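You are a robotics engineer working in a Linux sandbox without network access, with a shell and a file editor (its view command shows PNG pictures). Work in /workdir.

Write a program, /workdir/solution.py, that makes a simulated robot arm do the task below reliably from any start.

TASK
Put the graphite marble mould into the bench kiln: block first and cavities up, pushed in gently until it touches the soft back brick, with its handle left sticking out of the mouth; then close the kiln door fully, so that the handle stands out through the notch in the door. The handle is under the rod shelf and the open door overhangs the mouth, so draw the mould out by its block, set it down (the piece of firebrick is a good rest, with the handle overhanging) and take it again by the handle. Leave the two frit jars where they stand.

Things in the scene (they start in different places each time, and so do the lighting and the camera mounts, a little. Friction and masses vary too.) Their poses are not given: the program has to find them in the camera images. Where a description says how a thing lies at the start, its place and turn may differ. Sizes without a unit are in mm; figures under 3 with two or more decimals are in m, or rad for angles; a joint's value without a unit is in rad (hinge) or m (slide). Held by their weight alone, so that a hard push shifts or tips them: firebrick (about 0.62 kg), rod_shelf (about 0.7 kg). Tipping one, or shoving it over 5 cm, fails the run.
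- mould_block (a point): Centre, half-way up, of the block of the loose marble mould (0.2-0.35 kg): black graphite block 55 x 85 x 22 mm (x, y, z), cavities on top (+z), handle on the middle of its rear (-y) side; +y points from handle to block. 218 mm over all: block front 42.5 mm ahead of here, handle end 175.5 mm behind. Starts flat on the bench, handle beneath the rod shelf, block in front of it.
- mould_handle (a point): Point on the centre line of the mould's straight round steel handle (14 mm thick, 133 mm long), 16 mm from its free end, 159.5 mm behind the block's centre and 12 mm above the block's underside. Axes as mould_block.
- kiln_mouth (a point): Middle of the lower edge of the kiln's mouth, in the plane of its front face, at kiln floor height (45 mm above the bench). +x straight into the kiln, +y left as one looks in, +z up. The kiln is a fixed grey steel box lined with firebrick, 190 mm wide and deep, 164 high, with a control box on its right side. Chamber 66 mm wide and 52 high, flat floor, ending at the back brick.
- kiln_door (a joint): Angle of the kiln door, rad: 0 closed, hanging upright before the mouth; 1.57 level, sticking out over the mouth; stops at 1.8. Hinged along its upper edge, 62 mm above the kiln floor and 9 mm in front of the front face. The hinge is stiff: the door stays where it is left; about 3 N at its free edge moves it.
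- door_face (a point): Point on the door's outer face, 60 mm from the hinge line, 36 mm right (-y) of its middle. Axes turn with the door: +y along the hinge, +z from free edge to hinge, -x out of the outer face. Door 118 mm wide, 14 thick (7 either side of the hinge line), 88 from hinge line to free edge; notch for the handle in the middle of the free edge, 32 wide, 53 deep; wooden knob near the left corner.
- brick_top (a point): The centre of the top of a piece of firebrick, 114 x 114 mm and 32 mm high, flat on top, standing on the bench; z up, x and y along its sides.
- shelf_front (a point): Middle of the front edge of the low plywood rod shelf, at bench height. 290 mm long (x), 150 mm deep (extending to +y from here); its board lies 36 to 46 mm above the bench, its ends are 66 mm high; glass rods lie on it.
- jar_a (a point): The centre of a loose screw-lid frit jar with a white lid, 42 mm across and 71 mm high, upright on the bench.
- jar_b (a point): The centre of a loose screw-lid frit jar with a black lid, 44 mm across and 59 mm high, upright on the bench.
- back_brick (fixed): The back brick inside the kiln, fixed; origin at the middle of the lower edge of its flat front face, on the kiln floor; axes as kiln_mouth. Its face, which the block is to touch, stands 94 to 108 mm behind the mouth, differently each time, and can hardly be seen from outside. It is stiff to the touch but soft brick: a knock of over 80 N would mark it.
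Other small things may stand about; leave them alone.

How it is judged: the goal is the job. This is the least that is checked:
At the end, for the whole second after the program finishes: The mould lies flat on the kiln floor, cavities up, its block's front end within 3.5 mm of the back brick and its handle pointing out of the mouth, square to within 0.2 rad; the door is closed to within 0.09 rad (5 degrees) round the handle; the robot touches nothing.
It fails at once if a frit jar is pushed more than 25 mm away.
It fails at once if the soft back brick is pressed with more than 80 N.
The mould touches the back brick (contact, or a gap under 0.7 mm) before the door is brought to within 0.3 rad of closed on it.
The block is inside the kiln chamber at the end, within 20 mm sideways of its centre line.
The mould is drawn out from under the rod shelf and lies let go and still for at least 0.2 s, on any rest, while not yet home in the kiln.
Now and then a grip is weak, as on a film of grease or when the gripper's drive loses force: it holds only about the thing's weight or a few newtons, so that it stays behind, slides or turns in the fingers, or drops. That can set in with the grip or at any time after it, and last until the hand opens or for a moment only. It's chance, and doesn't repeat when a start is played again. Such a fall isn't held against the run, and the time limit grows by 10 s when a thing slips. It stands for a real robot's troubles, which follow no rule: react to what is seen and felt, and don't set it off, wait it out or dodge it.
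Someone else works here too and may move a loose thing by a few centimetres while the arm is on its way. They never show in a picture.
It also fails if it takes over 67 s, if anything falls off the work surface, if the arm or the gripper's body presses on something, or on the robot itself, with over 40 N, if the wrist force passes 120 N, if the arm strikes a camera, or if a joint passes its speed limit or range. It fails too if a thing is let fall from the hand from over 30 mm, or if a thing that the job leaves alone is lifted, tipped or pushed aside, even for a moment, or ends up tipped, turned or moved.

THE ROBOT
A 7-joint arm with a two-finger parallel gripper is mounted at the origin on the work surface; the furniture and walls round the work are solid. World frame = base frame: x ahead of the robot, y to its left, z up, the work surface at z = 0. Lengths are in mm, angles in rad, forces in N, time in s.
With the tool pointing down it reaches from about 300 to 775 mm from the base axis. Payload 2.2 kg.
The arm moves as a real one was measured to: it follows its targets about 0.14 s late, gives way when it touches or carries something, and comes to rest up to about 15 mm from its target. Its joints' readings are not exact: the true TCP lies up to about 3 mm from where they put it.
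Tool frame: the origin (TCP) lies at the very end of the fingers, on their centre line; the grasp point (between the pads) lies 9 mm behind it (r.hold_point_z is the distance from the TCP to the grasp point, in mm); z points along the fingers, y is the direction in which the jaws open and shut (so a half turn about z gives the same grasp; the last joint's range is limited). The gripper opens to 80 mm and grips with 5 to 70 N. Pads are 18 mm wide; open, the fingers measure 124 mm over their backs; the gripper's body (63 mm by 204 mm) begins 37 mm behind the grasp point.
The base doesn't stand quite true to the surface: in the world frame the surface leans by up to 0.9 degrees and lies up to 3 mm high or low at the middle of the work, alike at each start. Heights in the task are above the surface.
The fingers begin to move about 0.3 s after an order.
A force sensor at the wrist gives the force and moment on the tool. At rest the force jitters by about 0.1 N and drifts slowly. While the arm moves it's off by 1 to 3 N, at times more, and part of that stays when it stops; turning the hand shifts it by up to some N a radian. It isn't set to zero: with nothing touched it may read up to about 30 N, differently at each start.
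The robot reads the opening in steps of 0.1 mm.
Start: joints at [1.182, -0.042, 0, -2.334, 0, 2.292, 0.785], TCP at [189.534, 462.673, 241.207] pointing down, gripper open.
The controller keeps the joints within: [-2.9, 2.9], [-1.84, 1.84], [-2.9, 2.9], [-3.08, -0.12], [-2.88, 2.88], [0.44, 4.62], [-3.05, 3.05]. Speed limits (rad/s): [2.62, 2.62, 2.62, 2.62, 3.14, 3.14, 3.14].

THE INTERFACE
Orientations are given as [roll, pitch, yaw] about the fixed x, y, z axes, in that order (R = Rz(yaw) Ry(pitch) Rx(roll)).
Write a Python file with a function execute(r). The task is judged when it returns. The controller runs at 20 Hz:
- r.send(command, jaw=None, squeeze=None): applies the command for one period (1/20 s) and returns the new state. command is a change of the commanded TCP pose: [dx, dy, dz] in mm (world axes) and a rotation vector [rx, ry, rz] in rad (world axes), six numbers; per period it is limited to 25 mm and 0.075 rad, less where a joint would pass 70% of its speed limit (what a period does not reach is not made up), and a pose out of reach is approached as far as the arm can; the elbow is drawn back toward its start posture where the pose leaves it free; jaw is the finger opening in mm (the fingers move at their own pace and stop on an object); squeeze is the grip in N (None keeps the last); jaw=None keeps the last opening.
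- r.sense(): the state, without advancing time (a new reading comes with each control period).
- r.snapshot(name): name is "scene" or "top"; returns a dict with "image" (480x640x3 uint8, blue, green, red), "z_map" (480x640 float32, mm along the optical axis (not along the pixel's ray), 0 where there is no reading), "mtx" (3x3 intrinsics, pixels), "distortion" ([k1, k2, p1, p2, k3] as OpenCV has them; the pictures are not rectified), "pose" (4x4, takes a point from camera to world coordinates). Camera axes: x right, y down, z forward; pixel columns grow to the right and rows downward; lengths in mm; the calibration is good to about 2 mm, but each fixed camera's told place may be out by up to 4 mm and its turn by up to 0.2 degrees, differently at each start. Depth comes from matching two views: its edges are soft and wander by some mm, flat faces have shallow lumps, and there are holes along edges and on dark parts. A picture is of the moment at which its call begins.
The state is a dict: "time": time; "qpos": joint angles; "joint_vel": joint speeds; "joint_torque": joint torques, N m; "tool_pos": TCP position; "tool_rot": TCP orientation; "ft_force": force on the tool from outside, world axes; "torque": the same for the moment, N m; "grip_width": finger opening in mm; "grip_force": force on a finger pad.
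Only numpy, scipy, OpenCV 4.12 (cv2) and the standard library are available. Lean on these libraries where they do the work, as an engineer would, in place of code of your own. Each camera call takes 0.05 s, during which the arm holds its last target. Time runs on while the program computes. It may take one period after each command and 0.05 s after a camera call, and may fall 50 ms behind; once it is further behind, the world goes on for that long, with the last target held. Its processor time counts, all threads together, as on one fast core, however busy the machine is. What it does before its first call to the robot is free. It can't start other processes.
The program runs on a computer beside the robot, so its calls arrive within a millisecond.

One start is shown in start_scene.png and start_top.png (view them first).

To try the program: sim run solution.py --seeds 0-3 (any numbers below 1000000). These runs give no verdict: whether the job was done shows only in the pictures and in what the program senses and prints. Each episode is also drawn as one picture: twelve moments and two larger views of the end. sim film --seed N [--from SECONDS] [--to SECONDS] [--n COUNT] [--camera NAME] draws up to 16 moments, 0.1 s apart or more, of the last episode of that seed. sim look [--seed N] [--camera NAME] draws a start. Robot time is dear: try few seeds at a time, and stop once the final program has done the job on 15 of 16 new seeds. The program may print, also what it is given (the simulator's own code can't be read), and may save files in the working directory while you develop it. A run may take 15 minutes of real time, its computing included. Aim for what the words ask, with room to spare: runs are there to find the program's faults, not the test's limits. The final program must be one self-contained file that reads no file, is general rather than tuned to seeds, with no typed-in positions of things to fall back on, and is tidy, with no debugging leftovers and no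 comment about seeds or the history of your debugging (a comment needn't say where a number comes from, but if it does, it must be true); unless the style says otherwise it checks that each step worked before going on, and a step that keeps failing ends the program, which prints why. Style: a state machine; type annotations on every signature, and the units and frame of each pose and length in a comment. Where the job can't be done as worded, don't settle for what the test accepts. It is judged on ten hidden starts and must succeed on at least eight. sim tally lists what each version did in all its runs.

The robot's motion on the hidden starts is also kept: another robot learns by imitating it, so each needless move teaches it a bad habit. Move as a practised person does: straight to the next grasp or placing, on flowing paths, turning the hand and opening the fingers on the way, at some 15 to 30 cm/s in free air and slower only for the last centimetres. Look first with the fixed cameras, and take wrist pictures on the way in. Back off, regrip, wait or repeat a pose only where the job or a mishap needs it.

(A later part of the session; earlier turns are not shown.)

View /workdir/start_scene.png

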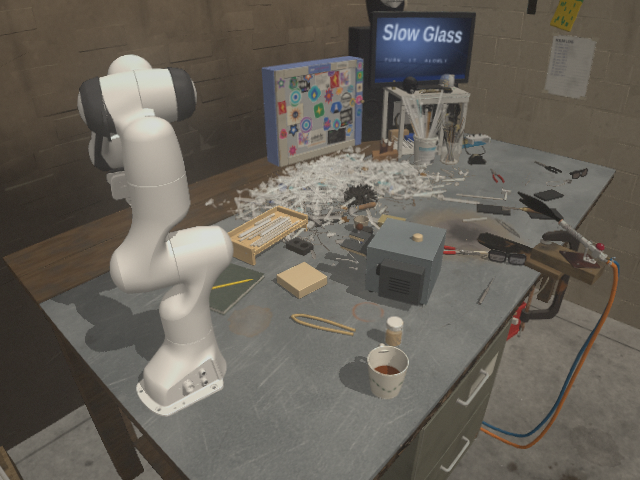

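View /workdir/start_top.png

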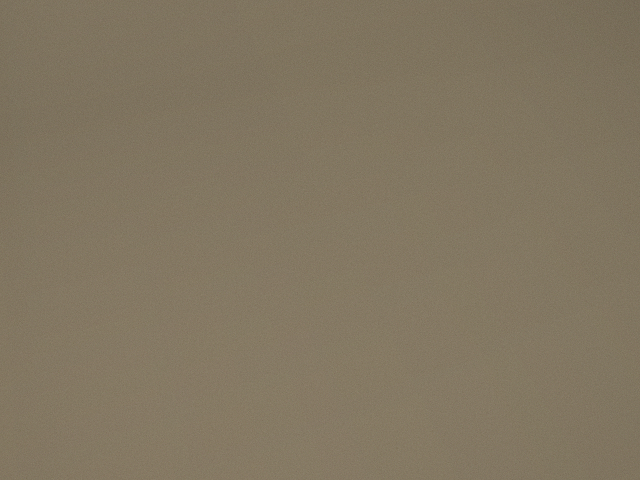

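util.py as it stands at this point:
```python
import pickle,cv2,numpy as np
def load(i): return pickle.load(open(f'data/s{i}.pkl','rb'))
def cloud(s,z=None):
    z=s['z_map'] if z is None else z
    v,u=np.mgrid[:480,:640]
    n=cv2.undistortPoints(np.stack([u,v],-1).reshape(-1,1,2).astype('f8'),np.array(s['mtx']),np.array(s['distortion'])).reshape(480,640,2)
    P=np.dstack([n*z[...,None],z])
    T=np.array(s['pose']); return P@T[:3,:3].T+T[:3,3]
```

```bash
cd /workdir; cat > solution.py <<'E'
"""Put the marble mould into the bench kiln and close the door on it.

The mould is taken by its block, drawn out from under the rod shelf and set on the
firebrick, taken again by its handle and slid into the kiln up to the back brick; the
fingertips then swing the door shut. Things are found in the "scene" camera: roughly by
depth and colour, then finely by fitting their edges. The "top" camera's view is blocked.

Units: mm, rad, s, N; moments in N m. A pose is a 4x4 matrix, in the bench frame unless
its comment names another.

Frames:
  bench  the world frame, shifted and leant so that the bench top is z = 0.
  hand   origin at the TCP, z from the fingertips to the wrist, y along the jaws' travel.
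  mould  origin in the middle of the block's underside, x from handle to block, z up.
  kiln   origin on the bench below the middle of the mouth, x into the kiln, z up.
  brick  origin in the middle of the firebrick's underside, z up.
  shelf  origin on the bench below the shelf's front edge, x out from under it, z up.
"""
from __future__ import annotations

from collections import Counter, deque
from dataclasses import dataclass
from enum import Enum, auto
from itertools import product
from typing import Any, Callable, Sequence

import cv2
import numpy as np
from scipy.optimize import linprog
from scipy.spatial.transform import Rotation

Array = np.ndarray
Pose = np.ndarray

# Mould (mm, mould frame).
NOSE_X = 42.5
BLOCK_WIDTH = 55.0
BLOCK_HEIGHT = 22.0
BALANCE_X = -16.0
HANDLE_END_X = -175.5
HANDLE_GRIP_X = -161.0
HANDLE_Z = 12.0
HANDLE_WIDTH = 14.0

# Kiln (mm, kiln frame).
KILN_SIZE = 190.0
KILN_HEIGHT = 164.0
FLOOR_Z = 45.0
BACK_BRICK_X = (94.0, 108.0)
HINGE_X, HINGE_Z = -9.0, 107.0
DOOR_LENGTH = 88.0
DOOR_HALF_THICKNESS = 7.0
DOOR_STOP = 1.8  # rad

# Firebrick (mm, brick frame) and the underside of the shelf's board (mm above the bench).
BRICK_HALF = 57.0
BRICK_HEIGHT = 32.0
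BOARD_Z = 36.0

# Hand (mm, hand frame).
PAD_Z = 8.8
BODY_Z = 46.0
BODY_HALF_X, BODY_HALF_Y = 31.5, 102.0
FLANGE_Z = 219.2
FULL_OPENING = 80.0
SQUEEZE = 70.0  # N

# Speeds of the TCP (mm/s).
TRAVEL, NEAR, SLOW, TOUCH = 260.0, 150.0, 65.0, 30.0
PERIOD = 0.05  # s


class Failure(Exception):
    """The job cannot go on."""


class Mishap(Exception):
    """The mould slipped or the hand ran into something: let go and look again."""


# ---------------------------------------------------------------------------- geometry

def pose(x: float = 0.0, y: float = 0.0, z: float = 0.0, yaw: float = 0.0,
         pitch: float = 0.0) -> Pose:
    """The pose at (x, y, z) mm, turned by yaw and then dipped by pitch (x axis down)."""
    cy, sy, cp, sp = np.cos(yaw), np.sin(yaw), np.cos(pitch), np.sin(pitch)
    return np.array([[cy * cp, -sy, cy * sp, x], [sy * cp, cy, sy * sp, y],
                     [-sp, 0.0, cp, z], [0.0, 0.0, 0.0, 1.0]])


def coordinates(frame: Pose) -> Array:
    """The arguments of pose() for a frame; any roll is dropped."""
    return np.r_[frame[:3, 3], np.arctan2(-frame[0, 1], frame[1, 1]),
                 np.arctan2(-frame[2, 0], frame[2, 2])]


def heading(frame: Pose) -> float:
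    """A frame's yaw (rad)."""
    return float(coordinates(frame)[3])


def relative(frame: Pose, other: Pose) -> Pose:
    """The pose of other in frame."""
    return np.linalg.inv(frame) @ other


def transform(frame: Pose, points: Array | Sequence[float]) -> Array:
    """Points (mm) given in frame, in the frame's parent."""
    return np.asarray(points) @ frame[:3, :3].T + frame[:3, 3]


def raised(frame: Pose, height: float) -> Pose:
    """The pose moved straight up by height (mm)."""
    return pose(z=height) @ frame


def difference(to: Pose, start: Pose) -> Array:
    """Shift (mm) and rotation vector (rad) from start to the other pose, parent axes."""
    turn = Rotation.from_matrix(to[:3, :3] @ start[:3, :3].T).as_rotvec()
    return np.r_[to[:3, 3] - start[:3, 3], turn]


@dataclass
class Box:
    """A solid box between two corners (mm) given in its frame."""
    frame: Pose
    low: Sequence[float]
    high: Sequence[float]

    def distance(self, points: Array) -> Array:
        """Distance (mm) of bench-frame points from the box, 0 inside it."""
        local = transform(np.linalg.inv(self.frame), points)
        return np.linalg.norm(local - np.clip(local, self.low, self.high), axis=-1)


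def brick_box(brick: Pose) -> Box:
    """The firebrick as a solid."""
    return Box(brick, (-BRICK_HALF, -BRICK_HALF, 0), (BRICK_HALF, BRICK_HALF, BRICK_HEIGHT))


# Points on the mould's underside and on the gripper's body and wrist (mm, own frames).
UNDERSIDE = np.array([*product(np.linspace(-NOSE_X, NOSE_X, 9), np.linspace(-27.5, 27.5, 7), [0]),
                      *product(np.linspace(HANDLE_END_X, -103, 9), [0], [5]),
                      *product(np.linspace(-95, -50, 6), [0], [8.5])])
BODY = np.array([*product((-BODY_HALF_X, 0, BODY_HALF_X),
                          np.linspace(-BODY_HALF_Y, BODY_HALF_Y, 13), (BODY_Z, 70, 110)),
                 *product((-45, 45), (-30, 30), (135, 200, 270))])


def finger_points(opening: float) -> Array:
    """Points on the fingers at an opening (mm, hand frame)."""
    return np.array([(x, side * (opening / 2 + thick), z) for x in (-9, 9) for side in (-1, 1)
                     for thick, z in ((0, 0), (8, 0), (15, 23), (22, BODY_Z))])


def resting_pose(mould: Pose, brick: Pose) -> Pose:
    """How the mould comes to lie on bench and brick when let down straight from a pose."""
    x, y, _, yaw, _ = coordinates(mould)
    level = pose(x, y, 0.0, yaw)
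    plan_view = transform(level, UNDERSIDE * [1, 1, 0] + [0, 0, 1])
    ground = BRICK_HEIGHT * (brick_box(brick).distance(plan_view) == 0)
    rows = np.c_[np.ones(len(UNDERSIDE)), UNDERSIDE[:, :2]]
    height, rise_x, rise_y = linprog([1, BALANCE_X, 0], -rows, UNDERSIDE[:, 2] - ground,
                                     bounds=[(None, None), (-0.7, 0.7), (-0.7, 0.7)]).x
    rest = pose(x, y, height, yaw, -np.arcsin(rise_x))
    rest[:3, :3] = rest[:3, :3] @ Rotation.from_euler("x", np.arcsin(rise_y)).as_matrix()
    return rest


# ------------------------------------------------------------------------------ vision
# An edge model is an array of short pieces. Each has five rows in the thing's frame: its
# two ends (mm), the normals of the two faces that meet there, and a direction inwards.

def box_edges(low: Sequence[float], high: Sequence[float], piece: float) -> Array:
    """Edge model of a box between two corners, in pieces of about the given length (mm)."""
    corners, axes, pieces = np.array([low, high], float), np.eye(3), []
    for along, first, second in product(range(3), (0, 1), (0, 1)):
        i, j = (along + 1) % 3, (along + 2) % 3
        length = corners[1, along] - corners[0, along]
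        start = (axes[along] * corners[0, along] + axes[i] * corners[first, i]
                 + axes[j] * corners[second, j])
        normals = axes[i] * (2 * first - 1), axes[j] * (2 * second - 1)
        cuts = start + np.outer(np.linspace(0.06, 0.94, max(round(length / piece), 1) + 1),
                                axes[along] * length)
        pieces += [[a, b, *normals, -sum(normals)] for a, b in zip(cuts, cuts[1:])]
    return np.array(pieces)


def cavity_edges(x: float, radius: float) -> Array:
    """Edge model of a round cavity at x on the block's top (mm, mould frame)."""
    centre, up = np.array([x, 0, BLOCK_HEIGHT]), np.array([0.0, 0.0, 1.0])
    angles = np.linspace(0, 2 * np.pi, 9)
    rim = centre + radius * np.c_[np.cos(angles), np.sin(angles), 0 * angles]
    return np.array([[a, b, up, up, (centre - (a + b) / 2) / radius]
                     for a, b in zip(rim, rim[1:])])


BLOCK_EDGES = np.concatenate([
    box_edges((-NOSE_X, -BLOCK_WIDTH / 2, 0), (NOSE_X, BLOCK_WIDTH / 2, BLOCK_HEIGHT), 14),
    cavity_edges(21.5, 14.5), cavity_edges(-15.0, 10.5)])
BRICK_EDGES = box_edges((-BRICK_HALF, -BRICK_HALF, 0), (BRICK_HALF, BRICK_HALF, BRICK_HEIGHT), 20)
CASE_EDGES = box_edges((0, -KILN_SIZE / 2, 6), (KILN_SIZE, KILN_SIZE / 2, KILN_HEIGHT), 24)
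KILN_EDGES = CASE_EDGES[CASE_EDGES[:, 0, 2] > 10]  # the lowest edges are lost in shadow
BLOCK_CENTRE = np.array([0.0, 0.0, BLOCK_HEIGHT / 2])  # mm, mould frame
GOOD_FIT = 0.5  # least share of a model's edges that must be found
GOOD_MATCH = 0.5  # least score of the block's light and dark pattern


class Camera:
    """The scene camera, placed in the bench frame by a plane fit to its depth maps."""

    def __init__(self, shots: Sequence[dict[str, Any]]) -> None:
        self.matrix = np.array(shots[0]["mtx"], float)
        self.distortion = np.array(shots[0]["distortion"], float)
        rows, columns = shots[0]["z_map"].shape
        self.pixels = np.dstack(np.meshgrid(np.arange(0, columns, 2), np.arange(0, rows, 2)))
        self.rays = self.unproject(self.pixels).reshape(rows // 2, columns // 2, 3)
        self.pose = np.array(shots[0]["pose"], float)  # world frame until the bench is known
        self.bench = self.fit_bench(np.array([self.cloud(shot["z_map"]) for shot in shots]))
        self.pose = relative(self.bench, self.pose)
        self.inverse = np.linalg.inv(self.pose)
        self.eye = self.pose[:3, 3]

    @staticmethod
    def fit_bench(points: Array) -> Pose:
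        """The bench frame in the world frame, from points (mm, world frame)."""
        points = points[within_reach(points) & (abs(points[..., 2]) < 25)]
        if len(points) < 1000:
            raise Failure("the bench is not in view")
        rows = np.c_[points[:, :2], np.ones(len(points))]
        plane = np.array([0.0, 0.0, np.median(points[:, 2])])
        for band in (15, 10, 7, 5, 5, 5, 5):
            weight = np.clip(1 - ((points[:, 2] - rows @ plane) / band) ** 2, 0, 1) ** 2
            plane = np.linalg.solve(rows.T * weight @ rows, rows.T * weight @ points[:, 2])
        bench = pose(z=plane[2])
        bench[:3, :3] = Rotation.from_rotvec([plane[1], -plane[0], 0]).as_matrix()
        return bench

    def unproject(self, pixels: Array) -> Array:
        """Rays (camera frame, z = 1) through pixels."""
        flat = np.asarray(pixels, float).reshape(-1, 1, 2)
        rays = cv2.undistortPoints(flat, self.matrix, self.distortion)[:, 0]
        return np.c_[rays, np.ones(len(rays))]

    def project(self, points: Array) -> Array:
        """Pixels of points (mm, bench frame)."""
        seen = transform(self.inverse, points).reshape(-1, 3)
        pixels = cv2.projectPoints(seen, np.zeros(3), np.zeros(3), self.matrix, self.distortion)[0]
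        return pixels.reshape(*points.shape[:-1], 2)

    def cloud(self, depth: Array) -> Array:
        """Points (mm) of every second row and column of a depth map, NaN at its holes."""
        depth = depth[::2, ::2, None]
        return transform(self.pose, self.rays * np.where(depth > 0, depth, np.nan))

    def at_height(self, pixels: Array, z: float) -> Array:
        """Where the rays through pixels pass the height z (mm, bench frame)."""
        rays = self.unproject(pixels) @ self.pose[:3, :3].T
        return self.eye + rays * (z - self.eye[2]) / rays[:, 2:]


def within_reach(points: Array) -> Array:
    """Which points (mm, bench or world frame) lie in or close by the arm's field of work."""
    radius = np.hypot(points[..., 0], points[..., 1])
    return (points[..., 0] > 0) & (radius > 250) & (radius < 880)


def largest_blob(mask: Array, thing: str) -> Array:
    """The largest connected part of a mask."""
    count, labels, stats, _ = cv2.connectedComponentsWithStats(mask.astype(np.uint8))
    if count < 2:
        raise Failure(f"cannot find the {thing}")
    return labels == 1 + np.argmax(stats[1:, cv2.CC_STAT_AREA])


def without_specks(mask: Array) -> Array:
    """A mask without its thin parts."""
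    return cv2.morphologyEx(mask.astype(np.uint8), cv2.MORPH_OPEN, np.ones((5, 5), np.uint8))


class View:
    """One picture, and the ways of finding things in it."""

    def __init__(self, camera: Camera, shot: dict[str, Any]) -> None:
        self.camera = camera
        self.depth = shot["z_map"]
        self.colour = shot["image"].astype(np.float32)
        self.shade = np.log(cv2.cvtColor(self.colour, cv2.COLOR_BGR2GRAY) + 8)

    def visible(self, model: Array, frame: Pose) -> tuple[Array, Array]:
        """The pieces of a model that face the camera, and which show both their faces."""
        sight = transform(np.linalg.inv(frame), self.camera.eye)
        facing = model[:, 2:4] @ (sight / np.linalg.norm(sight)) > 0.1
        seen = facing.any(axis=1)
        return model[seen], facing[seen].all(axis=1)

    def across(self, pieces: Array, frame: Pose) -> tuple[Array, Array]:
        """Five pixels along each piece, and its unit normal in the picture."""
        share = np.linspace(0.1, 0.9, 5)[:, None]
        ends = self.camera.project(transform(frame, pieces[:, :2]))
        normal = (ends[:, 1] - ends[:, 0]) @ np.array([[0.0, 1.0], [-1.0, 0.0]])
        return (ends[:, :1] * (1 - share) + ends[:, 1:] * share,
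                normal / np.linalg.norm(normal, axis=1, keepdims=True))

    def nearest_edges(self, pixels: Array, normal: Array, reach: float) -> tuple[Array, Array]:
        """Offset (pixels, along the normal) and weight of the colour edge near each piece."""
        steps = np.arange(-reach - 1, reach + 1.01, 0.25)
        probes = pixels[:, :, None] + steps[:, None] * normal[:, None, None]
        colours = cv2.remap(self.colour, probes.reshape(len(pixels), -1, 2).astype(np.float32),
                            None, cv2.INTER_LINEAR)
        profile = colours.reshape(*probes.shape[:3], 3).mean(axis=1)
        slope = np.linalg.norm(profile[:, 6:] - profile[:, :-6], axis=2)
        before, here, after, steps = slope[:, :-2], slope[:, 1:-1], slope[:, 2:], steps[4:-4]
        merit = (here >= np.maximum(before, after)) * np.sqrt(here) * np.exp(-(steps / reach) ** 2)
        best = np.arange(len(pixels)), merit.argmax(axis=1)
        bend = np.minimum(before[best] - 2 * here[best] + after[best], -1e-3)
        offset = steps[best[1]] + np.clip((before[best] - after[best]) / bend / 8, -0.25, 0.25)
        return offset, (merit[best] > 0) * here[best] ** 2 / (here[best] ** 2 + 64)

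    def fit(self, model: Array, frame: Pose, reaches: Sequence[float]) -> tuple[Pose, float]:
        """Slide and turn a model in its own plane onto the picture's edges.

        Each round searches as far as its reach (pixels). Returns the pose and the share
        of the edges that were found.
        """
        pieces, _ = self.visible(model, frame)
        units = np.array([1.0, 1.0, 0.01])  # mm, mm, rad
        nudges = [pose(x=units[0]), pose(y=units[1]), pose(yaw=units[2])]
        for reach in reaches:
            pixels, normal = self.across(pieces, frame)
            offset, strength = self.nearest_edges(pixels, normal, reach)
            jacobian = np.transpose([
                np.sum((self.across(pieces, frame @ nudge)[0] - pixels)[:, 2] * normal, axis=1)
                for nudge in nudges])
            miss = offset
            for scale in reach / np.array([1, 2, 3, 3]):
                weighted = jacobian.T * strength / (1 + (miss / scale) ** 2) ** 2
                step = np.linalg.solve(weighted @ jacobian + 1e-3 * np.eye(3), weighted @ offset)
                miss = offset - jacobian @ step
            x, y, yaw = step * units
            frame = frame @ pose(x, y, 0.0, yaw)
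        return frame, float(np.mean(strength * np.exp(-(miss / 0.7) ** 2)))

    def match_block(self, mould: Pose, radius: int) -> tuple[Pose, float]:
        """Shift the block by up to radius pixels, at its height, onto its dark pattern.

        It is darker than its surroundings, and its sides and cavities than its top.
        Returns the pose and a score from -1 to 1.
        """
        pieces, both_faces = self.visible(BLOCK_EDGES, mould)
        crease = both_faces & (np.sum(pieces[:, 2] * pieces[:, 3], axis=1) == 0)
        darker = np.where(crease[:, None], [0.0, 0.0, -1.0], pieces[:, 4])
        pixels, normal = self.across(pieces, mould)
        middle = pixels[:, 2]
        inside = self.camera.project(transform(mould, pieces[:, :2].mean(axis=1) + darker))
        side = np.sum((inside - middle) * normal, axis=1)
        keep = abs(side) > 0.02
        probe = 1.3 * np.sign(side)[:, None] * normal
        windows = np.lib.stride_tricks.sliding_window_view(self.shade, (2 * radius + 1,) * 2)
        last = np.array(windows.shape[1::-1]) - 1
        dark, light = (np.clip(np.rint(middle + way * probe)[keep].astype(int) - radius, 0, last)
                       for way in (1, -1))
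        contrast = windows[light[:, 1], light[:, 0]] - windows[dark[:, 1], dark[:, 0]]
        full = np.where(both_faces, 0.15, 0.4)[keep, None, None]
        _, score, _, shift = cv2.minMaxLoc(np.clip(contrast / full, -1, 1).mean(axis=0))
        centre = transform(mould, BLOCK_CENTRE)
        found = self.camera.at_height(self.camera.project(centre) + shift - radius, centre[2])[0]
        return pose(*(found - centre)) @ mould, score

    def mould_near(self, guess: Pose, radius: int, turn: float) -> Pose | None:
        """The mould within radius pixels and turn rad of a guess, at the guess's height."""
        turns = np.linspace(-turn, turn, 2 * round(turn / 0.13) + 1)
        mould, score = max((self.match_block(guess @ pose(yaw=yaw), radius) for yaw in turns),
                           key=lambda match: match[1])
        if score < GOOD_MATCH:
            return None
        mould, share = self.fit(BLOCK_EDGES, mould, (2, 1.5, 1.5))
        return mould if share > GOOD_FIT else None

    def find_mould(self, yaw: float, brick: Pose) -> Pose | None:
        """The mould, lying anywhere on bench or brick and turned up to 1 rad from yaw."""
        camera, points = self.camera, self.camera.cloud(self.depth)
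        shade = cv2.blur(self.shade, (11, 7))[::2, ::2].copy()
        darkest = shade == cv2.erode(shade, np.ones((7, 7), np.uint8))
        spots = darkest & within_reach(points) & (abs(points[..., 2] - 25) < 45)
        guesses = [pose(*points[spots][i, :2], 0.0) for i in np.argsort(shade[spots])[:12]]
        pixels = camera.pixels[spots][np.argsort(shade[spots])[:12]]
        guesses = [pose(x, y, 0.0, yaw + turn) for x, y, _ in camera.at_height(pixels, 11.0)
                   for turn in np.linspace(-1, 1, 11)]
        flat, score = max((self.match_block(guess, 9) for guess in guesses),
                          key=lambda match: match[1])
        if score < GOOD_MATCH - 0.1:
            return None
        # One view leaves the height open: try the ways it can rest along the line of sight.
        pixel = camera.project(transform(flat, BLOCK_CENTRE))
        u, v = np.rint(pixel / 2).astype(int)
        sensed = np.nanmax(np.r_[points[v - 1:v + 2, u - 1:u + 2, 2].ravel(), 0.0])
        found, best = None, 0.0
        for height in np.arange(0.0, 37.0, 4.0):
            x, y, _ = camera.at_height(pixel, height + BLOCK_CENTRE[2])[0]
            rest = resting_pose(pose(x, y, 0.0, heading(flat)), brick)
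            if abs(rest[2, 3] - height) < 4:
                rest, score = max((self.match_block(rest @ pose(yaw=turn), 3)
                                   for turn in (-0.3, -0.15, 0, 0.15, 0.3)), key=lambda m: m[1])
                rest, share = self.fit(BLOCK_EDGES, rest, (2, 1.5, 1.5))
                merit = share + score - abs(rest[2, 3] + 20 - sensed) / 150
                if share > GOOD_FIT and score > GOOD_MATCH and merit > best:
                    found, best = rest, merit
        return found

    def find_kiln(self) -> Pose:
        """The kiln, by its top; the mouth is on the side from which the door sticks out."""
        points = self.camera.cloud(self.depth)
        level = within_reach(points) & (abs(points[..., 2] - KILN_HEIGHT) < 9)
        top = largest_blob(without_specks(level), "kiln")
        x, y, _ = np.median(self.camera.at_height(self.camera.pixels[top], KILN_HEIGHT), axis=0)
        to_mouth = pose(-KILN_SIZE / 2)
        kiln, _ = max((self.fit(KILN_EDGES, pose(x, y, 0.0, yaw) @ to_mouth, (7, 5, 4, 3, 2, 1.5))
                       for yaw in np.arange(5) * np.pi / 10), key=lambda fit: fit[1])
        sides = [kiln @ pose(KILN_SIZE / 2, yaw=k * np.pi / 2) @ to_mouth for k in range(4)]
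        high = points[abs(points[..., 2] - 115) < 25]
        kiln = max(sides, key=lambda side: np.sum(
            Box(side, (-105, -65, 90), (-55, 65, 140)).distance(high) == 0))
        kiln, share = self.fit(KILN_EDGES, kiln, (1.5, 1.5))
        if share < GOOD_FIT:
            raise Failure("cannot find the kiln")
        return kiln

    def tan(self) -> Array:
        """Which pixels have the colour of firebrick or plywood, in light or in shade."""
        blue, green, red = cv2.split(self.colour)
        return (red > 1.25 * blue) & (green > 1.12 * blue) & (red > 0.97 * green) & (red > 55)

    def find_brick(self) -> Pose | None:
        """The firebrick: a low tan slab."""
        points = self.camera.cloud(self.depth)
        low = within_reach(points) & (abs(points[..., 2] - 25) < 17)
        slab = largest_blob(without_specks(low & self.tan()[::2, ::2]), "firebrick")
        x, y, _ = self.camera.at_height(self.camera.pixels[slab], 24.0).mean(axis=0)
        brick, share = max((self.fit(BRICK_EDGES, pose(x, y, 0.0, yaw), (4, 3, 2, 1.5))
                            for yaw in np.arange(4) * np.pi / 8), key=lambda fit: fit[1])
        return brick if share > GOOD_FIT else None

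    def find_shelf(self, brick: Pose) -> Pose:
        """The shelf, by the lower edge of its board: the longest straight lower outline."""
        points = self.camera.cloud(self.depth)
        high = within_reach(points) & (abs(points[..., 2] - 56) < 20)
        high &= brick_box(brick).distance(points) > 30
        board = largest_blob(without_specks(high), "rod shelf").astype(np.uint8)
        board = cv2.dilate(cv2.resize(board, None, fx=2, fy=2), np.ones((9, 9), np.uint8))
        wood = self.tan() & (board > 0)
        columns = np.flatnonzero(wood.any(axis=0))
        if len(columns) < 20:
            raise Failure("cannot find the rod shelf")
        lowest = len(wood) - 0.5 - wood[::-1, columns].argmax(axis=0)
        outline = self.camera.at_height(np.c_[columns, lowest], BOARD_Z)[:, :2]
        offsets = [np.cross(np.r_[b - a, 0], np.c_[outline - a, 0 * columns])[:, 2]
                   / np.linalg.norm(b - a) for a, b in zip(outline, outline[15:])]
        edge = outline[max((abs(offset) < 5 for offset in offsets), key=np.sum)]
        dx, dy, x, y = cv2.fitLine(edge.astype(np.float32), cv2.DIST_L2, 0, 0.01, 0.01).ravel()
        shelf = pose(x, y, 0.0, np.arctan2(dx, -dy))
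        return shelf if relative(shelf, brick)[0, 3] > 0 else shelf @ pose(yaw=np.pi)


# --------------------------------------------------------------------------------- arm

# Modified Denavit-Hartenberg rows: a (mm), d (mm), alpha (rad).
LINKS = [(0, 333, 0), (0, 0, -np.pi / 2), (0, 316, np.pi / 2), (82.5, 0, np.pi / 2),
         (-82.5, 384, -np.pi / 2), (0, 0, np.pi / 2), (88, 0, np.pi / 2)]
# The arm's give and friction, fitted to a recorded motion in free air.
JOINT_STIFFNESS = np.diag([116.0, 46.0, 133.0, 21.0, 37.0, 27.0, 11.0])  # N m / rad
TOOL_STIFFNESS = np.diag([224e-6] * 3 + [8.4] * 3)  # N m / mm^2, N m / rad
JOINT_FRICTION = np.array([0.9, 1.4, 0.75, 0.87, 1.09, 0.5, 0.39])  # N m
HAND_IN_TOOL = np.diag([-1.0, 1.0, -1.0, 1.0])
SMOOTHING = np.hanning(10)[1:-1] / np.hanning(10).sum()
BUMP_FORCE = 32.0  # N


def jacobian_at(joints: Array, tcp: Array) -> Array:
    """TCP motion (mm and rad, world axes) per rad of each joint; tcp in mm, world frame."""
    frame, columns = np.eye(4), []
    for (a, d, alpha), angle in zip(LINKS, joints):
        cos, sin = np.cos(alpha), np.sin(alpha)
        twist = np.array([[1, 0, 0, a], [0, cos, -sin, 0], [0, sin, cos, 0], [0, 0, 0, 1]])
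        frame = frame @ twist @ pose(z=d, yaw=angle)
        columns.append(np.r_[np.cross(frame[:3, 2], tcp - frame[:3, 3]), frame[:3, 2]])
    return np.transpose(columns)


class Arm:
    """Moves the hand along smooth paths in the bench frame.

    A lead point runs straight from goal to goal. Its running mean is the path, so that
    one move flows into the next. Feedback and friction compensation hold the soft arm on
    that path.
    """

    def __init__(self, robot: Any, camera: Camera) -> None:
        self.robot, self.camera = robot, camera
        self.bench = camera.bench.copy()  # world frame
        self.opening = FULL_OPENING  # mm, as ordered
        self.read(robot.sense())
        self.tare = self.force
        self.command = self.bench @ self.hand  # world frame
        self.integral = np.zeros(6)  # mm and rad, bench axes
        self.halt()

    def read(self, state: dict[str, Any]) -> None:
        """Take in a state: hand pose, force and moment about the flange (bench axes)."""
        tool = pose(*state["tool_pos"])
        tool[:3, :3] = Rotation.from_euler("xyz", state["tool_rot"]).as_matrix()
        self.hand = relative(self.bench, tool @ HAND_IN_TOOL)
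        self.jacobian = jacobian_at(state["qpos"], tool[:3, 3])
        self.joint_steps = np.linalg.pinv(self.jacobian)
        self.velocity = self.jacobian @ state["joint_vel"]
        self.force = np.asarray(state["ft_force"]) @ self.bench[:3, :3]
        self.moment = np.asarray(state["torque"]) @ self.bench[:3, :3]
        self.width = float(state["grip_width"])  # mm
        self.pad_force = float(state["grip_force"])

    def halt(self) -> None:
        """Drop the rest of the path and stay where the hand is."""
        self.lead = coordinates(self.hand)
        self.leads = deque([self.lead] * len(SMOOTHING), len(SMOOTHING))
        self.path = deque([pose(*self.lead)] * 5, 5)

    def correct(self, shift: Array) -> None:
        """Note that the hand is really further by shift (mm, bench axes) than was thought."""
        self.bench = self.bench @ pose(*-shift)
        self.hand = pose(*shift) @ self.hand
        self.lead = self.lead + np.r_[shift, 0, 0]
        self.leads = deque([lead + np.r_[shift, 0, 0] for lead in self.leads], self.leads.maxlen)
        self.path = deque([pose(*shift) @ point for point in self.path], self.path.maxlen)

    def advance(self, goal: Pose, speed: float) -> None:
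        """Extend the path by one period towards a hand pose, at speed (mm/s)."""
        way = coordinates(goal) - self.lead
        way[3] = (way[3] + np.pi) % (2 * np.pi) - np.pi
        length = max(np.linalg.norm(way[:3]), 250 * np.linalg.norm(way[3:]))
        turning = abs(self.joint_steps @ difference(goal, pose(*self.lead))).max()
        periods = max(length / speed, turning / 1.3) / PERIOD
        self.lead = self.lead + way / max(periods, 1.0)
        self.leads.append(self.lead)
        self.path.append(pose(*SMOOTHING @ np.array(self.leads)))

    def offset(self) -> Array:
        """What to add to the path (mm and rad, bench axes) to keep the hand on it."""
        older, due, newer, newest, _ = self.path
        error = 0.7 * difference(due, self.hand) + 0.3 * difference(older, self.hand)
        lagging = (0.8 * difference(due, older) + 0.2 * difference(newer, due)) / PERIOD
        limit = np.repeat([12.0, 0.06], 3)
        self.integral = np.clip(self.integral + 0.15 * error, -limit, limit)
        wanted = self.joint_steps @ (difference(newest, newer) / PERIOD + 2.3 * error)
        friction = 0.9 * JOINT_FRICTION * np.clip(wanted / 0.027, -1, 1)
        stiffness = JOINT_STIFFNESS + self.jacobian.T @ TOOL_STIFFNESS @ self.jacobian
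        return (1.1 * error + 0.09 * (lagging - self.velocity) + self.integral
                + self.jacobian @ np.linalg.solve(stiffness, friction))

    def send(self, target: Pose, offset: Array) -> None:
        """Command a hand pose plus an offset, as far as one period's limits allow."""
        target = pose(*offset[:3]) @ target
        target[:3, :3] = Rotation.from_rotvec(offset[3:]).as_matrix() @ target[:3, :3]
        step = difference(self.bench @ target, self.command)
        step /= max(1.0, np.linalg.norm(step[:3]) / 24.5, np.linalg.norm(step[3:]) / 0.073,
                    abs(self.joint_steps @ step).max() / 0.085)
        self.command[:3, 3] += step[:3]
        self.command[:3, :3] = Rotation.from_rotvec(step[3:]).as_matrix() @ self.command[:3, :3]
        self.read(self.robot.send(step, self.opening, SQUEEZE))
        if np.linalg.norm(self.force - self.tare) > BUMP_FORCE:
            self.halt()
            self.integral[:] = 0
            raise Mishap("the hand ran into something")

    def step(self, goal: Pose, speed: float) -> None:
        """Move for one period towards a hand pose, at speed (mm/s)."""
        self.advance(goal, speed)
        self.send(self.path[-1], self.offset())

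    def look(self, goal: Pose | None = None, speed: float = SLOW) -> tuple[View, Pose]:
        """Take a picture without breaking the move; also returns the hand's pose in it."""
        goal = pose(*self.lead) if goal is None else goal
        self.advance(goal, speed)
        offset = self.offset()
        self.advance(goal, speed)
        self.send(self.path[-2], offset + difference(self.path[-1], self.path[-2]) / 2)
        hand, view = self.hand, View(self.camera, self.robot.snapshot("scene"))
        self.read(self.robot.sense())
        return view, hand

    def remaining(self, goal: Pose) -> float:
        """How far (mm; a rad counts as 250) the lead point still is from a hand pose."""
        way = difference(pose(*coordinates(goal)), pose(*self.lead))
        return float(max(np.linalg.norm(way[:3]), 250 * np.linalg.norm(way[3:])))

    def move(self, goal: Pose, speed: float, until: Callable[[], bool] | None = None) -> bool:
        """Lead the hand to a pose at speed (mm/s). True if until() stopped it on the way."""
        while self.remaining(goal) > 0.1:
            self.step(goal, speed)
            if until is not None and until():
                self.halt()
                return True
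        return False

    def wait(self, seconds: float, until: Callable[[], bool] | None = None) -> bool:
        """Let the path run out for some time. True if until() came about in that time."""
        for _ in range(round(seconds / PERIOD)):
            self.step(pose(*self.lead), SLOW)
            if until is not None and until():
                return True
        return False

    def resisted(self, direction: Array, force: float) -> Callable[[], bool]:
        """A test for force (N) more resistance than now against a direction (bench axes)."""
        start = self.force
        return lambda: bool((start - self.force) @ direction > force)

    def feel(self, goal: Pose, speed: float, until: Callable[[], bool]) -> bool:
        """Move all the way to a hand pose unless until() stops the hand; True if it did."""
        stopped = self.move(goal, speed, until) or self.wait(0.4, until)
        if stopped:
            self.halt()
        return stopped


# ------------------------------------------------------------------------------ the job

class State(Enum):
    GRIP = auto()
    MOVE_TO_BRICK = auto()
    SET_DOWN = auto()
    CARRY_TO_KILN = auto()
    ENTER = auto()
    SEAT = auto()
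    LEAVE_HANDLE = auto()
    CLOSE_DOOR = auto()
    LAY_DOWN = auto()
    FIND_MOULD = auto()
    DONE = auto()


@dataclass
class Grip:
    """A way to hold the mould."""
    hand: Pose  # mould frame
    opening: float  # mm, on the way in
    width: float  # mm, when holding
    hover: float  # mm above the grip, from where the hand comes straight down
    fits_under_door: bool = False


def block_grip(x: float) -> Grip:
    """From above, across the block at x (mm, mould frame)."""
    return Grip(pose(x, 0.0, 2.0), FULL_OPENING, BLOCK_WIDTH, 50.0)


def handle_grip(lean: float, lift: float = 0.0) -> Grip:
    """By the handle's end, leant back by lean (rad), the pads lift (mm) above its axis."""
    hand = pose(HANDLE_GRIP_X, 0.0, HANDLE_Z + lift, pitch=-lean) @ pose(z=-PAD_Z)
    return Grip(hand, 46.0, HANDLE_WIDTH, 24.0, lean > 0.9)


KILN_GRIP = handle_grip(1.05)
FETCH_GRIPS = [*map(block_grip, (-5, 5, 15, 25, -20)),
               *(handle_grip(lean, 3.0) for lean in (0.6, 0.3, 0.0))]
DOWN = np.array([0.0, 0.0, -1.0])
CLEARANCE = 10.0  # mm between the hand and things it is not to touch
MAX_VISITS = {State.GRIP: 9}  # any other state may be entered five times


class Job:
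    """The state machine. Each step checks its own result and names the next state."""

    def __init__(self, robot: Any) -> None:
        shots = [robot.snapshot("scene") for _ in range(2)]
        self.camera = Camera(shots)
        view = View(self.camera, shots[-1])
        self.kiln = view.find_kiln()
        self.brick = view.find_brick()
        if self.brick is None:
            raise Failure("cannot find the firebrick")
        self.shelf = view.find_shelf(self.brick)
        self.mould = view.find_mould(heading(self.shelf), self.brick)  # where it last lay
        if self.mould is None:
            raise Failure("cannot find the mould")
        self.arm = Arm(robot, self.camera)
        self.grip = FETCH_GRIPS[0]
        self.hand_on_mould = self.grip.hand  # mould frame, as gripped
        self.bench_felt = False
        self.empty_moment = self.arm.moment  # bench axes, just before the grip
        self.aim = 0.0  # mm, kiln frame y, at which the block is to enter
        self.misses = 0  # times the block has met the rim of the mouth

    def run(self) -> None:
        """Step through the states until the job is done."""
        steps: dict[State, Callable[[], State]] = {
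            State.GRIP: self.take_mould, State.MOVE_TO_BRICK: self.move_to_brick,
            State.SET_DOWN: self.set_down, State.CARRY_TO_KILN: self.carry_to_kiln,
            State.ENTER: self.enter, State.SEAT: self.seat,
            State.LEAVE_HANDLE: self.leave_handle, State.CLOSE_DOOR: self.close_door,
            State.LAY_DOWN: self.lay_down, State.FIND_MOULD: self.find_mould}
        state, visits = State.GRIP, Counter()
        while state is not State.DONE:
            visits[state] += 1
            if visits[state] > MAX_VISITS.get(state, 5):
                raise Failure(f"{state.name} keeps failing")
            try:
                state = steps[state]()
            except Mishap as mishap:
                if state in (State.SEAT, State.LEAVE_HANDLE, State.CLOSE_DOOR):
                    raise Failure(f"{state.name}: {mishap}") from mishap
                print(f"{state.name}: {mishap}")
                self.arm.halt()
                state = State.FIND_MOULD if state is State.GRIP else State.LAY_DOWN

    # ---- what is known about the scene

    def held_mould(self) -> Pose:
        """Where the mould is if it has kept its place in the hand."""
        return self.arm.hand @ np.linalg.inv(self.hand_on_mould)

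    def nose_depth(self) -> float:
        """How far the held block's front is inside the kiln (mm, kiln frame x)."""
        return float(relative(self.kiln, self.held_mould() @ pose(NOSE_X))[0, 3])

    def hand_for_nose(self, depth: float, height: float) -> Pose:
        """The hand pose with the block's front at depth, height above the kiln floor (mm)."""
        return self.kiln @ pose(depth - NOSE_X, self.aim, FLOOR_Z + height) @ self.hand_on_mould

    def clearance(self, hand: Pose, opening: float) -> float:
        """The least distance (mm) from the hand at a pose and opening to any obstacle."""
        body = transform(hand, BODY)
        points = np.concatenate([body, transform(hand, finger_points(opening))])
        obstacles = [brick_box(self.brick), Box(self.shelf, (-150, -220, 0), (0, 220, 66)),
                     Box(self.kiln, (0, -140, 0), (KILN_SIZE, 95, KILN_HEIGHT)),
                     Box(self.kiln, (HINGE_X - DOOR_LENGTH, -59, 90), (0, 59, 400))]
        return min(body[:, 2].min(), *(box.distance(points).min() for box in obstacles))

    def choose_grip(self) -> Grip:
        """The kiln grip if the mould lies fit for it, else a grip to fetch it to the brick."""
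        flat = self.mould[2, 2] > 0.998
        grips = [KILN_GRIP] * int(flat and self.mould[2, 3] > BRICK_HEIGHT - 3) + FETCH_GRIPS
        if abs(self.mould[2, 1]) > 0.15:
            grips = [grip for grip in grips if grip.width == HANDLE_WIDTH]
        upright = pose(*coordinates(self.mould))
        room = [min(self.clearance(upright @ grip.hand, grip.opening), CLEARANCE)
                for grip in grips]
        if max(room) <= 0:
            raise Failure("the mould lies where the hand cannot get at it")
        return grips[int(np.argmax(room))]

    def grip_pose(self) -> Pose:
        """The hand's pose for the chosen grip."""
        return pose(*coordinates(self.mould)) @ self.grip.hand

    def follow_mould(self, view: View) -> bool:
        """Aim anew if the picture shows that the mould has been moved; True if so."""
        seen = view.mould_near(self.mould, 20, 0.4)
        if seen is None:
            return False
        x, y, _, turn, _ = coordinates(relative(self.mould, seen))
        if np.hypot(x, y) < 10 and abs(turn) < 0.1:
            return False
        self.mould = seen
        self.grip = self.choose_grip()
        return True

    def check_hold(self) -> bool:
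        """Raise a mishap if the fingers have lost the mould. Never stops a move otherwise."""
        if abs(self.arm.width - self.grip.width) > 5:
            raise Mishap("the mould slid out of the fingers")
        return False

    def check_level(self) -> bool:
        """As check_hold, and the block's weight must hang on the wrist while in the air."""
        airborne = self.held_mould()[2, 3] > BRICK_HEIGHT + 12 and self.nose_depth() < 6
        if airborne and (self.arm.moment - self.empty_moment) @ self.arm.hand[:3, 1] < 0.25:
            raise Mishap("the handle turned in the fingers")
        return self.check_hold()

    def carry(self, mould: Pose, speed: float) -> None:
        """Lead the held mould to a pose, at speed (mm/s)."""
        self.arm.move(mould @ self.hand_on_mould, speed, self.check_hold)

    def close_fingers(self) -> None:
        """Close on the mould and make sure that it is between the fingers."""
        arm = self.arm
        arm.opening = 0.0
        arm.wait(1.5, lambda: arm.pad_force > SQUEEZE / 2 or arm.width < self.grip.width + 0.5)
        arm.wait(0.1)
        self.check_hold()

    def open_fingers(self, opening: float) -> None:
        """Open to a width (mm) and wait until the mould is free."""
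        arm, held = self.arm, self.arm.width
        arm.opening = opening
        if not arm.wait(1.5, lambda: arm.width > min(held + 8, opening - 1)):
            raise Failure("the fingers do not open")

    # ---- the states

    def take_mould(self) -> State:
        """Go to the mould, watching it on the way, and grip it."""
        arm = self.arm
        self.grip = self.choose_grip()
        self.approach()
        if self.grip.width == BLOCK_WIDTH:
            self.straddle_block()
        else:
            if arm.move(self.grip_pose(), SLOW, arm.resisted(DOWN, 8)):
                raise Mishap("the fingers came down on something")
            arm.opening = 0.0
            arm.wait(0.3)
        self.empty_moment = arm.moment
        self.close_fingers()
        x, _, z, _, pitch = coordinates(relative(pose(*coordinates(self.mould)), arm.hand))
        self.hand_on_mould = pose(x, 0.0, z, 0.0, pitch)
        if not self.grip.fits_under_door:
            return State.MOVE_TO_BRICK
        self.register()
        return State.CARRY_TO_KILN

    def approach(self) -> None:
        """Bring the hand to just above the grip, following the mould if someone moves it."""
        arm = self.arm
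        for _ in range(4):
            periods = 0
            while arm.remaining(hover := raised(self.grip_pose(), self.grip.hover)) > 0.1:
                if self.grip.opening > arm.opening or arm.remaining(hover) < 90:
                    arm.opening = self.grip.opening
                periods += 1
                if periods % 10 == 0:
                    self.follow_mould(arm.look(hover, TRAVEL)[0])
                else:
                    arm.step(hover, TRAVEL)
            low = raised(self.grip_pose(), self.grip.hover * 0.55)
            arm.move(low, 2.4 * self.grip.hover)
            if not self.follow_mould(arm.look(self.grip_pose(), SLOW)[0]):
                return
        raise Mishap("the mould does not keep still")

    def straddle_block(self) -> None:
        """Lower the open fingers beside the block until they feel what it lies on."""
        arm = self.arm
        for _ in range(3):
            goal, moment, force = self.grip_pose(), arm.moment, arm.force
            touched = arm.resisted(DOWN, 5)
            stopped = arm.move(raised(goal, 6), SLOW, touched)
            if self.bench_felt:
                stopped = stopped or arm.feel(goal, TOUCH, touched)
            elif not (stopped := stopped or arm.feel(raised(goal, -16), TOUCH, touched)):
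                raise Mishap("the fingers found no bench beside the block")
            if arm.hand[2, 3] < goal[2, 3] + 9:
                if stopped and not self.bench_felt:
                    arm.correct(DOWN * (arm.hand[2, 3] - self.mould[2, 3]))
                    self.bench_felt = True
                arm.move(goal, SLOW)
                return
            # A finger stands on the block, which therefore lies further to that side.
            arm.wait(0.2)
            lever = arm.hand[:3, 2] * FLANGE_Z / 1000
            twist = arm.moment - moment + np.cross(lever, arm.force - force)
            arm.move(raised(arm.hand, 10), SLOW)
            self.mould = self.mould @ pose(y=9 * np.sign(twist @ arm.hand[:3, 0]))
            self.follow_mould(arm.look()[0])
            arm.move(raised(self.grip_pose(), 30), SLOW)
            arm.wait(0.3)
        raise Mishap("the fingers keep landing on the block")

    def register(self) -> None:
        """Line up arm and camera on the gripped mould, which the pads have centred."""
        view, hand = self.arm.look()
        held = hand @ np.linalg.inv(self.hand_on_mould)
        seen = view.mould_near(held, 6, 0.0)
        if seen is None:
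            print("GRIP: the block is not seen; going on by feel")
            return
        along, across, _ = relative(held, seen)[:3, 3]
        self.arm.correct(across * held[:3, 1])
        self.hand_on_mould = pose(-along) @ self.hand_on_mould

    def rest_pose(self) -> Pose:
        """The mould on the brick, facing as the kiln does, its handle overhanging."""
        return pose(*self.brick[:2, 3], BRICK_HEIGHT, heading(self.kiln)) @ pose(20.0)

    def move_to_brick(self) -> State:
        """Draw the handle out from under the shelf and bring the block over the brick."""
        start = self.held_mould()
        x, y, z, yaw, _ = coordinates(start)
        level = pose(x, y, 0.0, yaw)
        over = BRICK_HEIGHT + 15  # mm, the block's underside on the way
        in_shelf = relative(self.shelf, level @ pose(HANDLE_END_X))
        draw = (14 - in_shelf[0, 3]) / max(in_shelf[0, 0], 0.5)  # mm to free the handle
        if draw > 0:
            level = self.draw_out(level, draw)
        self.carry(raised(level, max(over, z + 15)), NEAR)
        self.carry(raised(self.rest_pose(), 15), TRAVEL)
        return State.SET_DOWN

    def draw_out(self, start: Pose, draw: float) -> Pose:
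        """Pull the mould draw (mm) forward from start; returns the pose below its end.

        If the brick is in the way the block rises over it while the handle stays low.
        """
        lift = 7.0  # mm, half the handle's headroom
        front = np.array([(NOSE_X, y, 1.0) for y in np.linspace(-45, 45, 7)])
        solid = brick_box(self.brick)
        free = next((pull for pull in np.arange(0.0, draw, 5.0)
                     if solid.distance(transform(start @ pose(pull), front)).min() < 20), draw)
        self.carry(start @ pose(3.0, 0.0, lift), SLOW)
        if free < draw:
            pivot = HANDLE_END_X + (draw - free) / 2
            rise = np.arcsin((BRICK_HEIGHT + 10 - lift) / (NOSE_X - pivot))
            nose_up = pose(pivot, 0.0, lift, pitch=-rise) @ pose(-pivot)
            self.carry(start @ pose(max(free - 50, 3.0), 0.0, lift), NEAR)
            self.carry(start @ pose(free) @ nose_up, NEAR)
            self.carry(start @ pose(draw) @ nose_up, NEAR)
        else:
            self.carry(start @ pose(draw, 0.0, lift), NEAR)
        return start @ pose(draw + 5)

    def set_down(self) -> State:
        """Lower the mould until the brick takes its weight, and let go."""
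        arm, rest = self.arm, self.rest_pose()
        self.carry(raised(rest, 6), SLOW)
        landed = arm.resisted(DOWN, 5)
        goal = raised(rest, -8) @ self.hand_on_mould
        if not arm.feel(goal, TOUCH, lambda: self.check_hold() or landed()):
            raise Mishap("the block did not meet the brick")
        x, y, z, yaw, _ = coordinates(self.held_mould())
        self.mould = pose(x, y, BRICK_HEIGHT, yaw)
        self.open_fingers(self.grip.opening)
        arm.move(raised(arm.hand, 28), NEAR)
        return State.GRIP if z < BRICK_HEIGHT + 6 else State.FIND_MOULD

    def carry_to_kiln(self) -> State:
        """Lift the mould by its handle and line it up before the mouth."""
        arm = self.arm
        start = self.held_mould()
        arm.move(raised(start, FLOOR_Z + 13 - start[2, 3]) @ self.hand_on_mould, NEAR * 0.7,
                 self.check_level)
        arm.move(self.hand_for_nose(-85, 13), TRAVEL * 0.8, self.check_level)
        self.inspect_hold(*arm.look(self.hand_for_nose(-25, 13), NEAR * 0.8))
        return State.ENTER

    def inspect_hold(self, view: View, hand: Pose) -> bool:
        """Allow for any turn or slide of the handle between the pads; True if there was."""
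        held = hand @ np.linalg.inv(self.hand_on_mould)
        seen = view.mould_near(held, 14, 0.13)
        if seen is None:
            return False
        # The pads keep the block in the hand's middle plane: follow the line of sight there.
        centre = transform(relative(held, seen), BLOCK_CENTRE)
        sight = centre - transform(np.linalg.inv(held), self.camera.eye)
        pads = transform(self.hand_on_mould, (0.0, 0.0, PAD_Z))
        now, was = centre - sight * centre[1] / sight[1] - pads, BLOCK_CENTRE - pads
        sag = np.arctan2(was[2], was[0]) - np.arctan2(now[2], now[0])
        slide = np.linalg.norm(now) - np.linalg.norm(was)
        if sag > 0.2 or slide > 9:
            raise Mishap("the handle has shifted in the fingers")
        if abs(sag) < 0.05 and abs(slide) < 5:
            return False
        slip = pose(*pads, pitch=sag) @ pose(slide) @ pose(*-pads)
        self.hand_on_mould = relative(slip, self.hand_on_mould)
        return True

    def enter(self) -> State:
        """Pass the block through the mouth and let it down onto the kiln floor."""
        arm = self.arm
        arm.move(self.hand_for_nose(-25, 13), NEAR * 0.8, self.check_level)
        moment, force = arm.moment, arm.force
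        blocked = arm.resisted(self.kiln[:3, 0], 7)
        legs = ((20, 13, SLOW * 0.8), (60, 9, NEAR * 0.6), (82, 0, SLOW))
        if not any(arm.move(self.hand_for_nose(depth, height), speed,
                            lambda: self.check_level() or blocked())
                   for depth, height, speed in legs):
            return State.SEAT
        print(f"ENTER: the block was stopped at {self.nose_depth():.0f} mm")
        nose = transform(self.held_mould(), (NOSE_X, 0.0, 0.0))
        lever = (transform(arm.hand, (0.0, 0.0, FLANGE_Z)) - nose) / 1000
        twist = (arm.moment - moment + np.cross(lever, arm.force - force))[2]
        arm.move(self.hand_for_nose(-20, 13), SLOW, self.check_hold)
        arm.move(self.hand_for_nose(-110, 13), NEAR, self.check_level)
        arm.wait(0.3, self.check_level)
        if not self.inspect_hold(*arm.look()):
            self.misses += 1
            self.aim -= np.sign(twist) * (3 + self.misses)
        return State.ENTER

    def seat(self) -> State:
        """Slide the block up to the back brick; take a fresh grip if the handle slips."""
        arm, inward = self.arm, self.kiln[:3, 0]
        goal = self.hand_for_nose(BACK_BRICK_X[1] + 10, 0)
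        reach = transform(relative(self.kiln, goal), BODY)[:, 0].max()
        goal = pose(*inward * min(0.0, HINGE_X - DOOR_LENGTH - 3 - reach)) @ goal
        free = self.arm.force
        if arm.feel(goal, TOUCH, arm.resisted(inward, 8)):
            if self.nose_depth() < BACK_BRICK_X[0] - 12:
                raise Failure("the block sticks short of the back brick")
            return State.LEAVE_HANDLE
        print("SEAT: no firm stop, the handle is sliding in the fingers")
        self.open_fingers(30.0)
        arm.move(pose(*-16 * inward) @ goal, SLOW)
        arm.wait(0.2)
        self.close_fingers()
        return State.SEAT

    def door_push(self, angle: float, depth: float = 0.0) -> Pose:
        """The hand pose with the fingertips depth (mm) into the door's face at angle (rad).

        They push right of the notch, and near enough to the hinge for the gripper's body
        to stay above the handle. The hand leans back as the door swings down.
        """
        radius, across, tip = 47.0, -36.0, 9.0  # mm: from the hinge, kiln y, half a fingertip
        lean = np.interp(angle, (0.0, DOOR_STOP), (0.7, 0.1))
        out = DOOR_HALF_THICKNESS + tip * abs(np.cos(angle + lean)) - depth
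        x = HINGE_X - radius * np.sin(angle) - out * np.cos(angle)
        z = HINGE_Z - radius * np.cos(angle) + out * np.sin(angle)
        return self.kiln @ pose(x, across, z, pitch=-lean)

    def leave_handle(self) -> State:
        """Let go, and bring the fingertips round the door's free edge to above its face."""
        arm = self.arm
        self.open_fingers(36.0)
        edge = HINGE_X - DOOR_LENGTH
        arm.move(self.kiln @ pose(edge - 24, 0.0, 80.0, pitch=-0.95), NEAR)
        arm.opening = 0.0
        arm.move(self.kiln @ pose(edge - 24, -18.0, 148.0, pitch=-0.55), TRAVEL)
        arm.move(self.door_push(DOOR_STOP, -18), TRAVEL * 0.7)
        return State.CLOSE_DOOR

    def close_door(self) -> State:
        """Swing the door down until it stops against the kiln, and draw back."""
        arm, inward = self.arm, self.kiln[:3, 0]
        shut = arm.resisted(inward, 18)
        for angle in np.linspace(DOOR_STOP, 0.3, 7):
            arm.move(self.door_push(angle), SLOW * 1.25)
        stopped = arm.feel(self.door_push(0.0), TOUCH * 1.3, shut) if False else (
            arm.move(self.door_push(0.0), TOUCH * 1.3, shut)
            or arm.feel(self.door_push(0.0, 22), TOUCH, shut))
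        short = difference(self.door_push(0.0), arm.hand)[:3] @ inward
        arm.move(pose(*-35 * inward) @ raised(arm.hand, 30), NEAR)
        arm.wait(0.5)
        if not stopped or short > 12:
            raise Failure("the door does not come to a stop against the kiln")
        return State.DONE

    def lay_down(self) -> State:
        """After a mishap, lower whatever is still in the fingers until it is borne."""
        arm = self.arm
        arm.wait(0.2)
        if arm.width > self.grip.width - 5:
            if self.nose_depth() > -80:
                arm.move(pose(*-(self.nose_depth() + 80) * self.kiln[:3, 0]) @ arm.hand, SLOW)
                arm.wait(0.3)
            self.mould = resting_pose(self.held_mould(), self.brick)
            grips = [self.grip]
            if self.grip.width == HANDLE_WIDTH:
                grips += [handle_grip(lean, 6.0) for lean in (0.8, 0.55, 0.3)]
            lows = [pose(*coordinates(self.mould)) @ grip.hand for grip in grips]
            low = max(lows, key=lambda hand: min(self.clearance(hand, 30.0), CLEARANCE))
            arm.feel(low, SLOW, arm.resisted(DOWN, 12))
        return State.FIND_MOULD

    def find_mould(self) -> State:
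        """Let go, rise clear and look for the mould."""
        arm = self.arm
        self.open_fingers(FULL_OPENING if arm.width > 40 else 36.0)
        for height in (30.0, 60.0):
            arm.move(raised(pose(*arm.lead), height), NEAR)
            arm.wait(0.3)
            view, _ = arm.look()
            brick = view.find_brick()
            self.brick = self.brick if brick is None else brick
            mould = view.find_mould(heading(self.mould), self.brick)
            if mould is not None:
                self.mould = mould
                return State.GRIP
        raise Failure("cannot find the mould again")


def execute(r: Any) -> None:
    """Do the job, or print why it had to be given up."""
    try:
        Job(r).run()
        print("The mould is home and the door is shut.")
    except Failure as failure:
        print(f"Stopped: {failure}.")
E
cat > tv.py <<'E'
import time,sys,glob,cv2,numpy as np,pickle
import solution as S
from util import load
def draw(cam,img,items,c,half,k):
    o=np.array(c,int)-half
    a=cv2.resize(np.clip(img[o[1]:o[1]+2*half[1],o[0]:o[0]+2*half[0]]*1.4,0,255).astype('u1'),None,fx=k,fy=k,interpolation=cv2.INTER_CUBIC)
    for m,T in items:
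        for e in (cam.project(S.transform(T,m[:,:2]))-o+.5)*k-.5:
            cv2.line(a,tuple(np.round(e[0]).astype(int)),tuple(np.round(e[0]*.4+e[1]*.6).astype(int)),(0,0,255),1)
    return a
if __name__=='__main__':
  o=[]
  for i in range(8):
    d=load(i);t=[time.process_time()];cam=S.Camera(d['scene'][:2]);v=S.View(cam,d['scene'][1]);t.append(time.process_time())
    K=v.find_kiln();t.append(time.process_time());B=v.find_brick();t.append(time.process_time());H=v.find_shelf(B);t.append(time.process_time());M=v.find_mould(S.heading(H),B);t.append(time.process_time())
    M2=v.mould_near(M,20,.4);t.append(time.process_time())
    c=lambda T:(S.coordinates(T)[[0,1,2,3]]*[1,1,1,57.3]).round(1)
    print(i,c(K),c(B),c(M),'inshelf',c(S.relative(H,M)),round(v.match_block(M,2)[1],2),round(v.fit(S.BLOCK_EDGES,M,[1.5])[1],2),np.diff(t).round(3))
    o.append(draw(cam,v.colour,[(v.visible(m,T)[0],T) for m,T in((S.KILN_EDGES,K),(S.BRICK_EDGES,B),(S.BLOCK_EDGES,M))]+[(np.array([[[0,y,36],[0,y+20,36]] for y in range(-100,100,20)]),H)],(335,262),(150,75),3))
  cv2.imwrite('v.png',np.vstack([np.hstack(o[j:j+2]) for j in range(0,8,2)]))
E
OMP_NUM_THREADS=1 OPENBLAS_NUM_THREADS=1 python3 tv.py
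```

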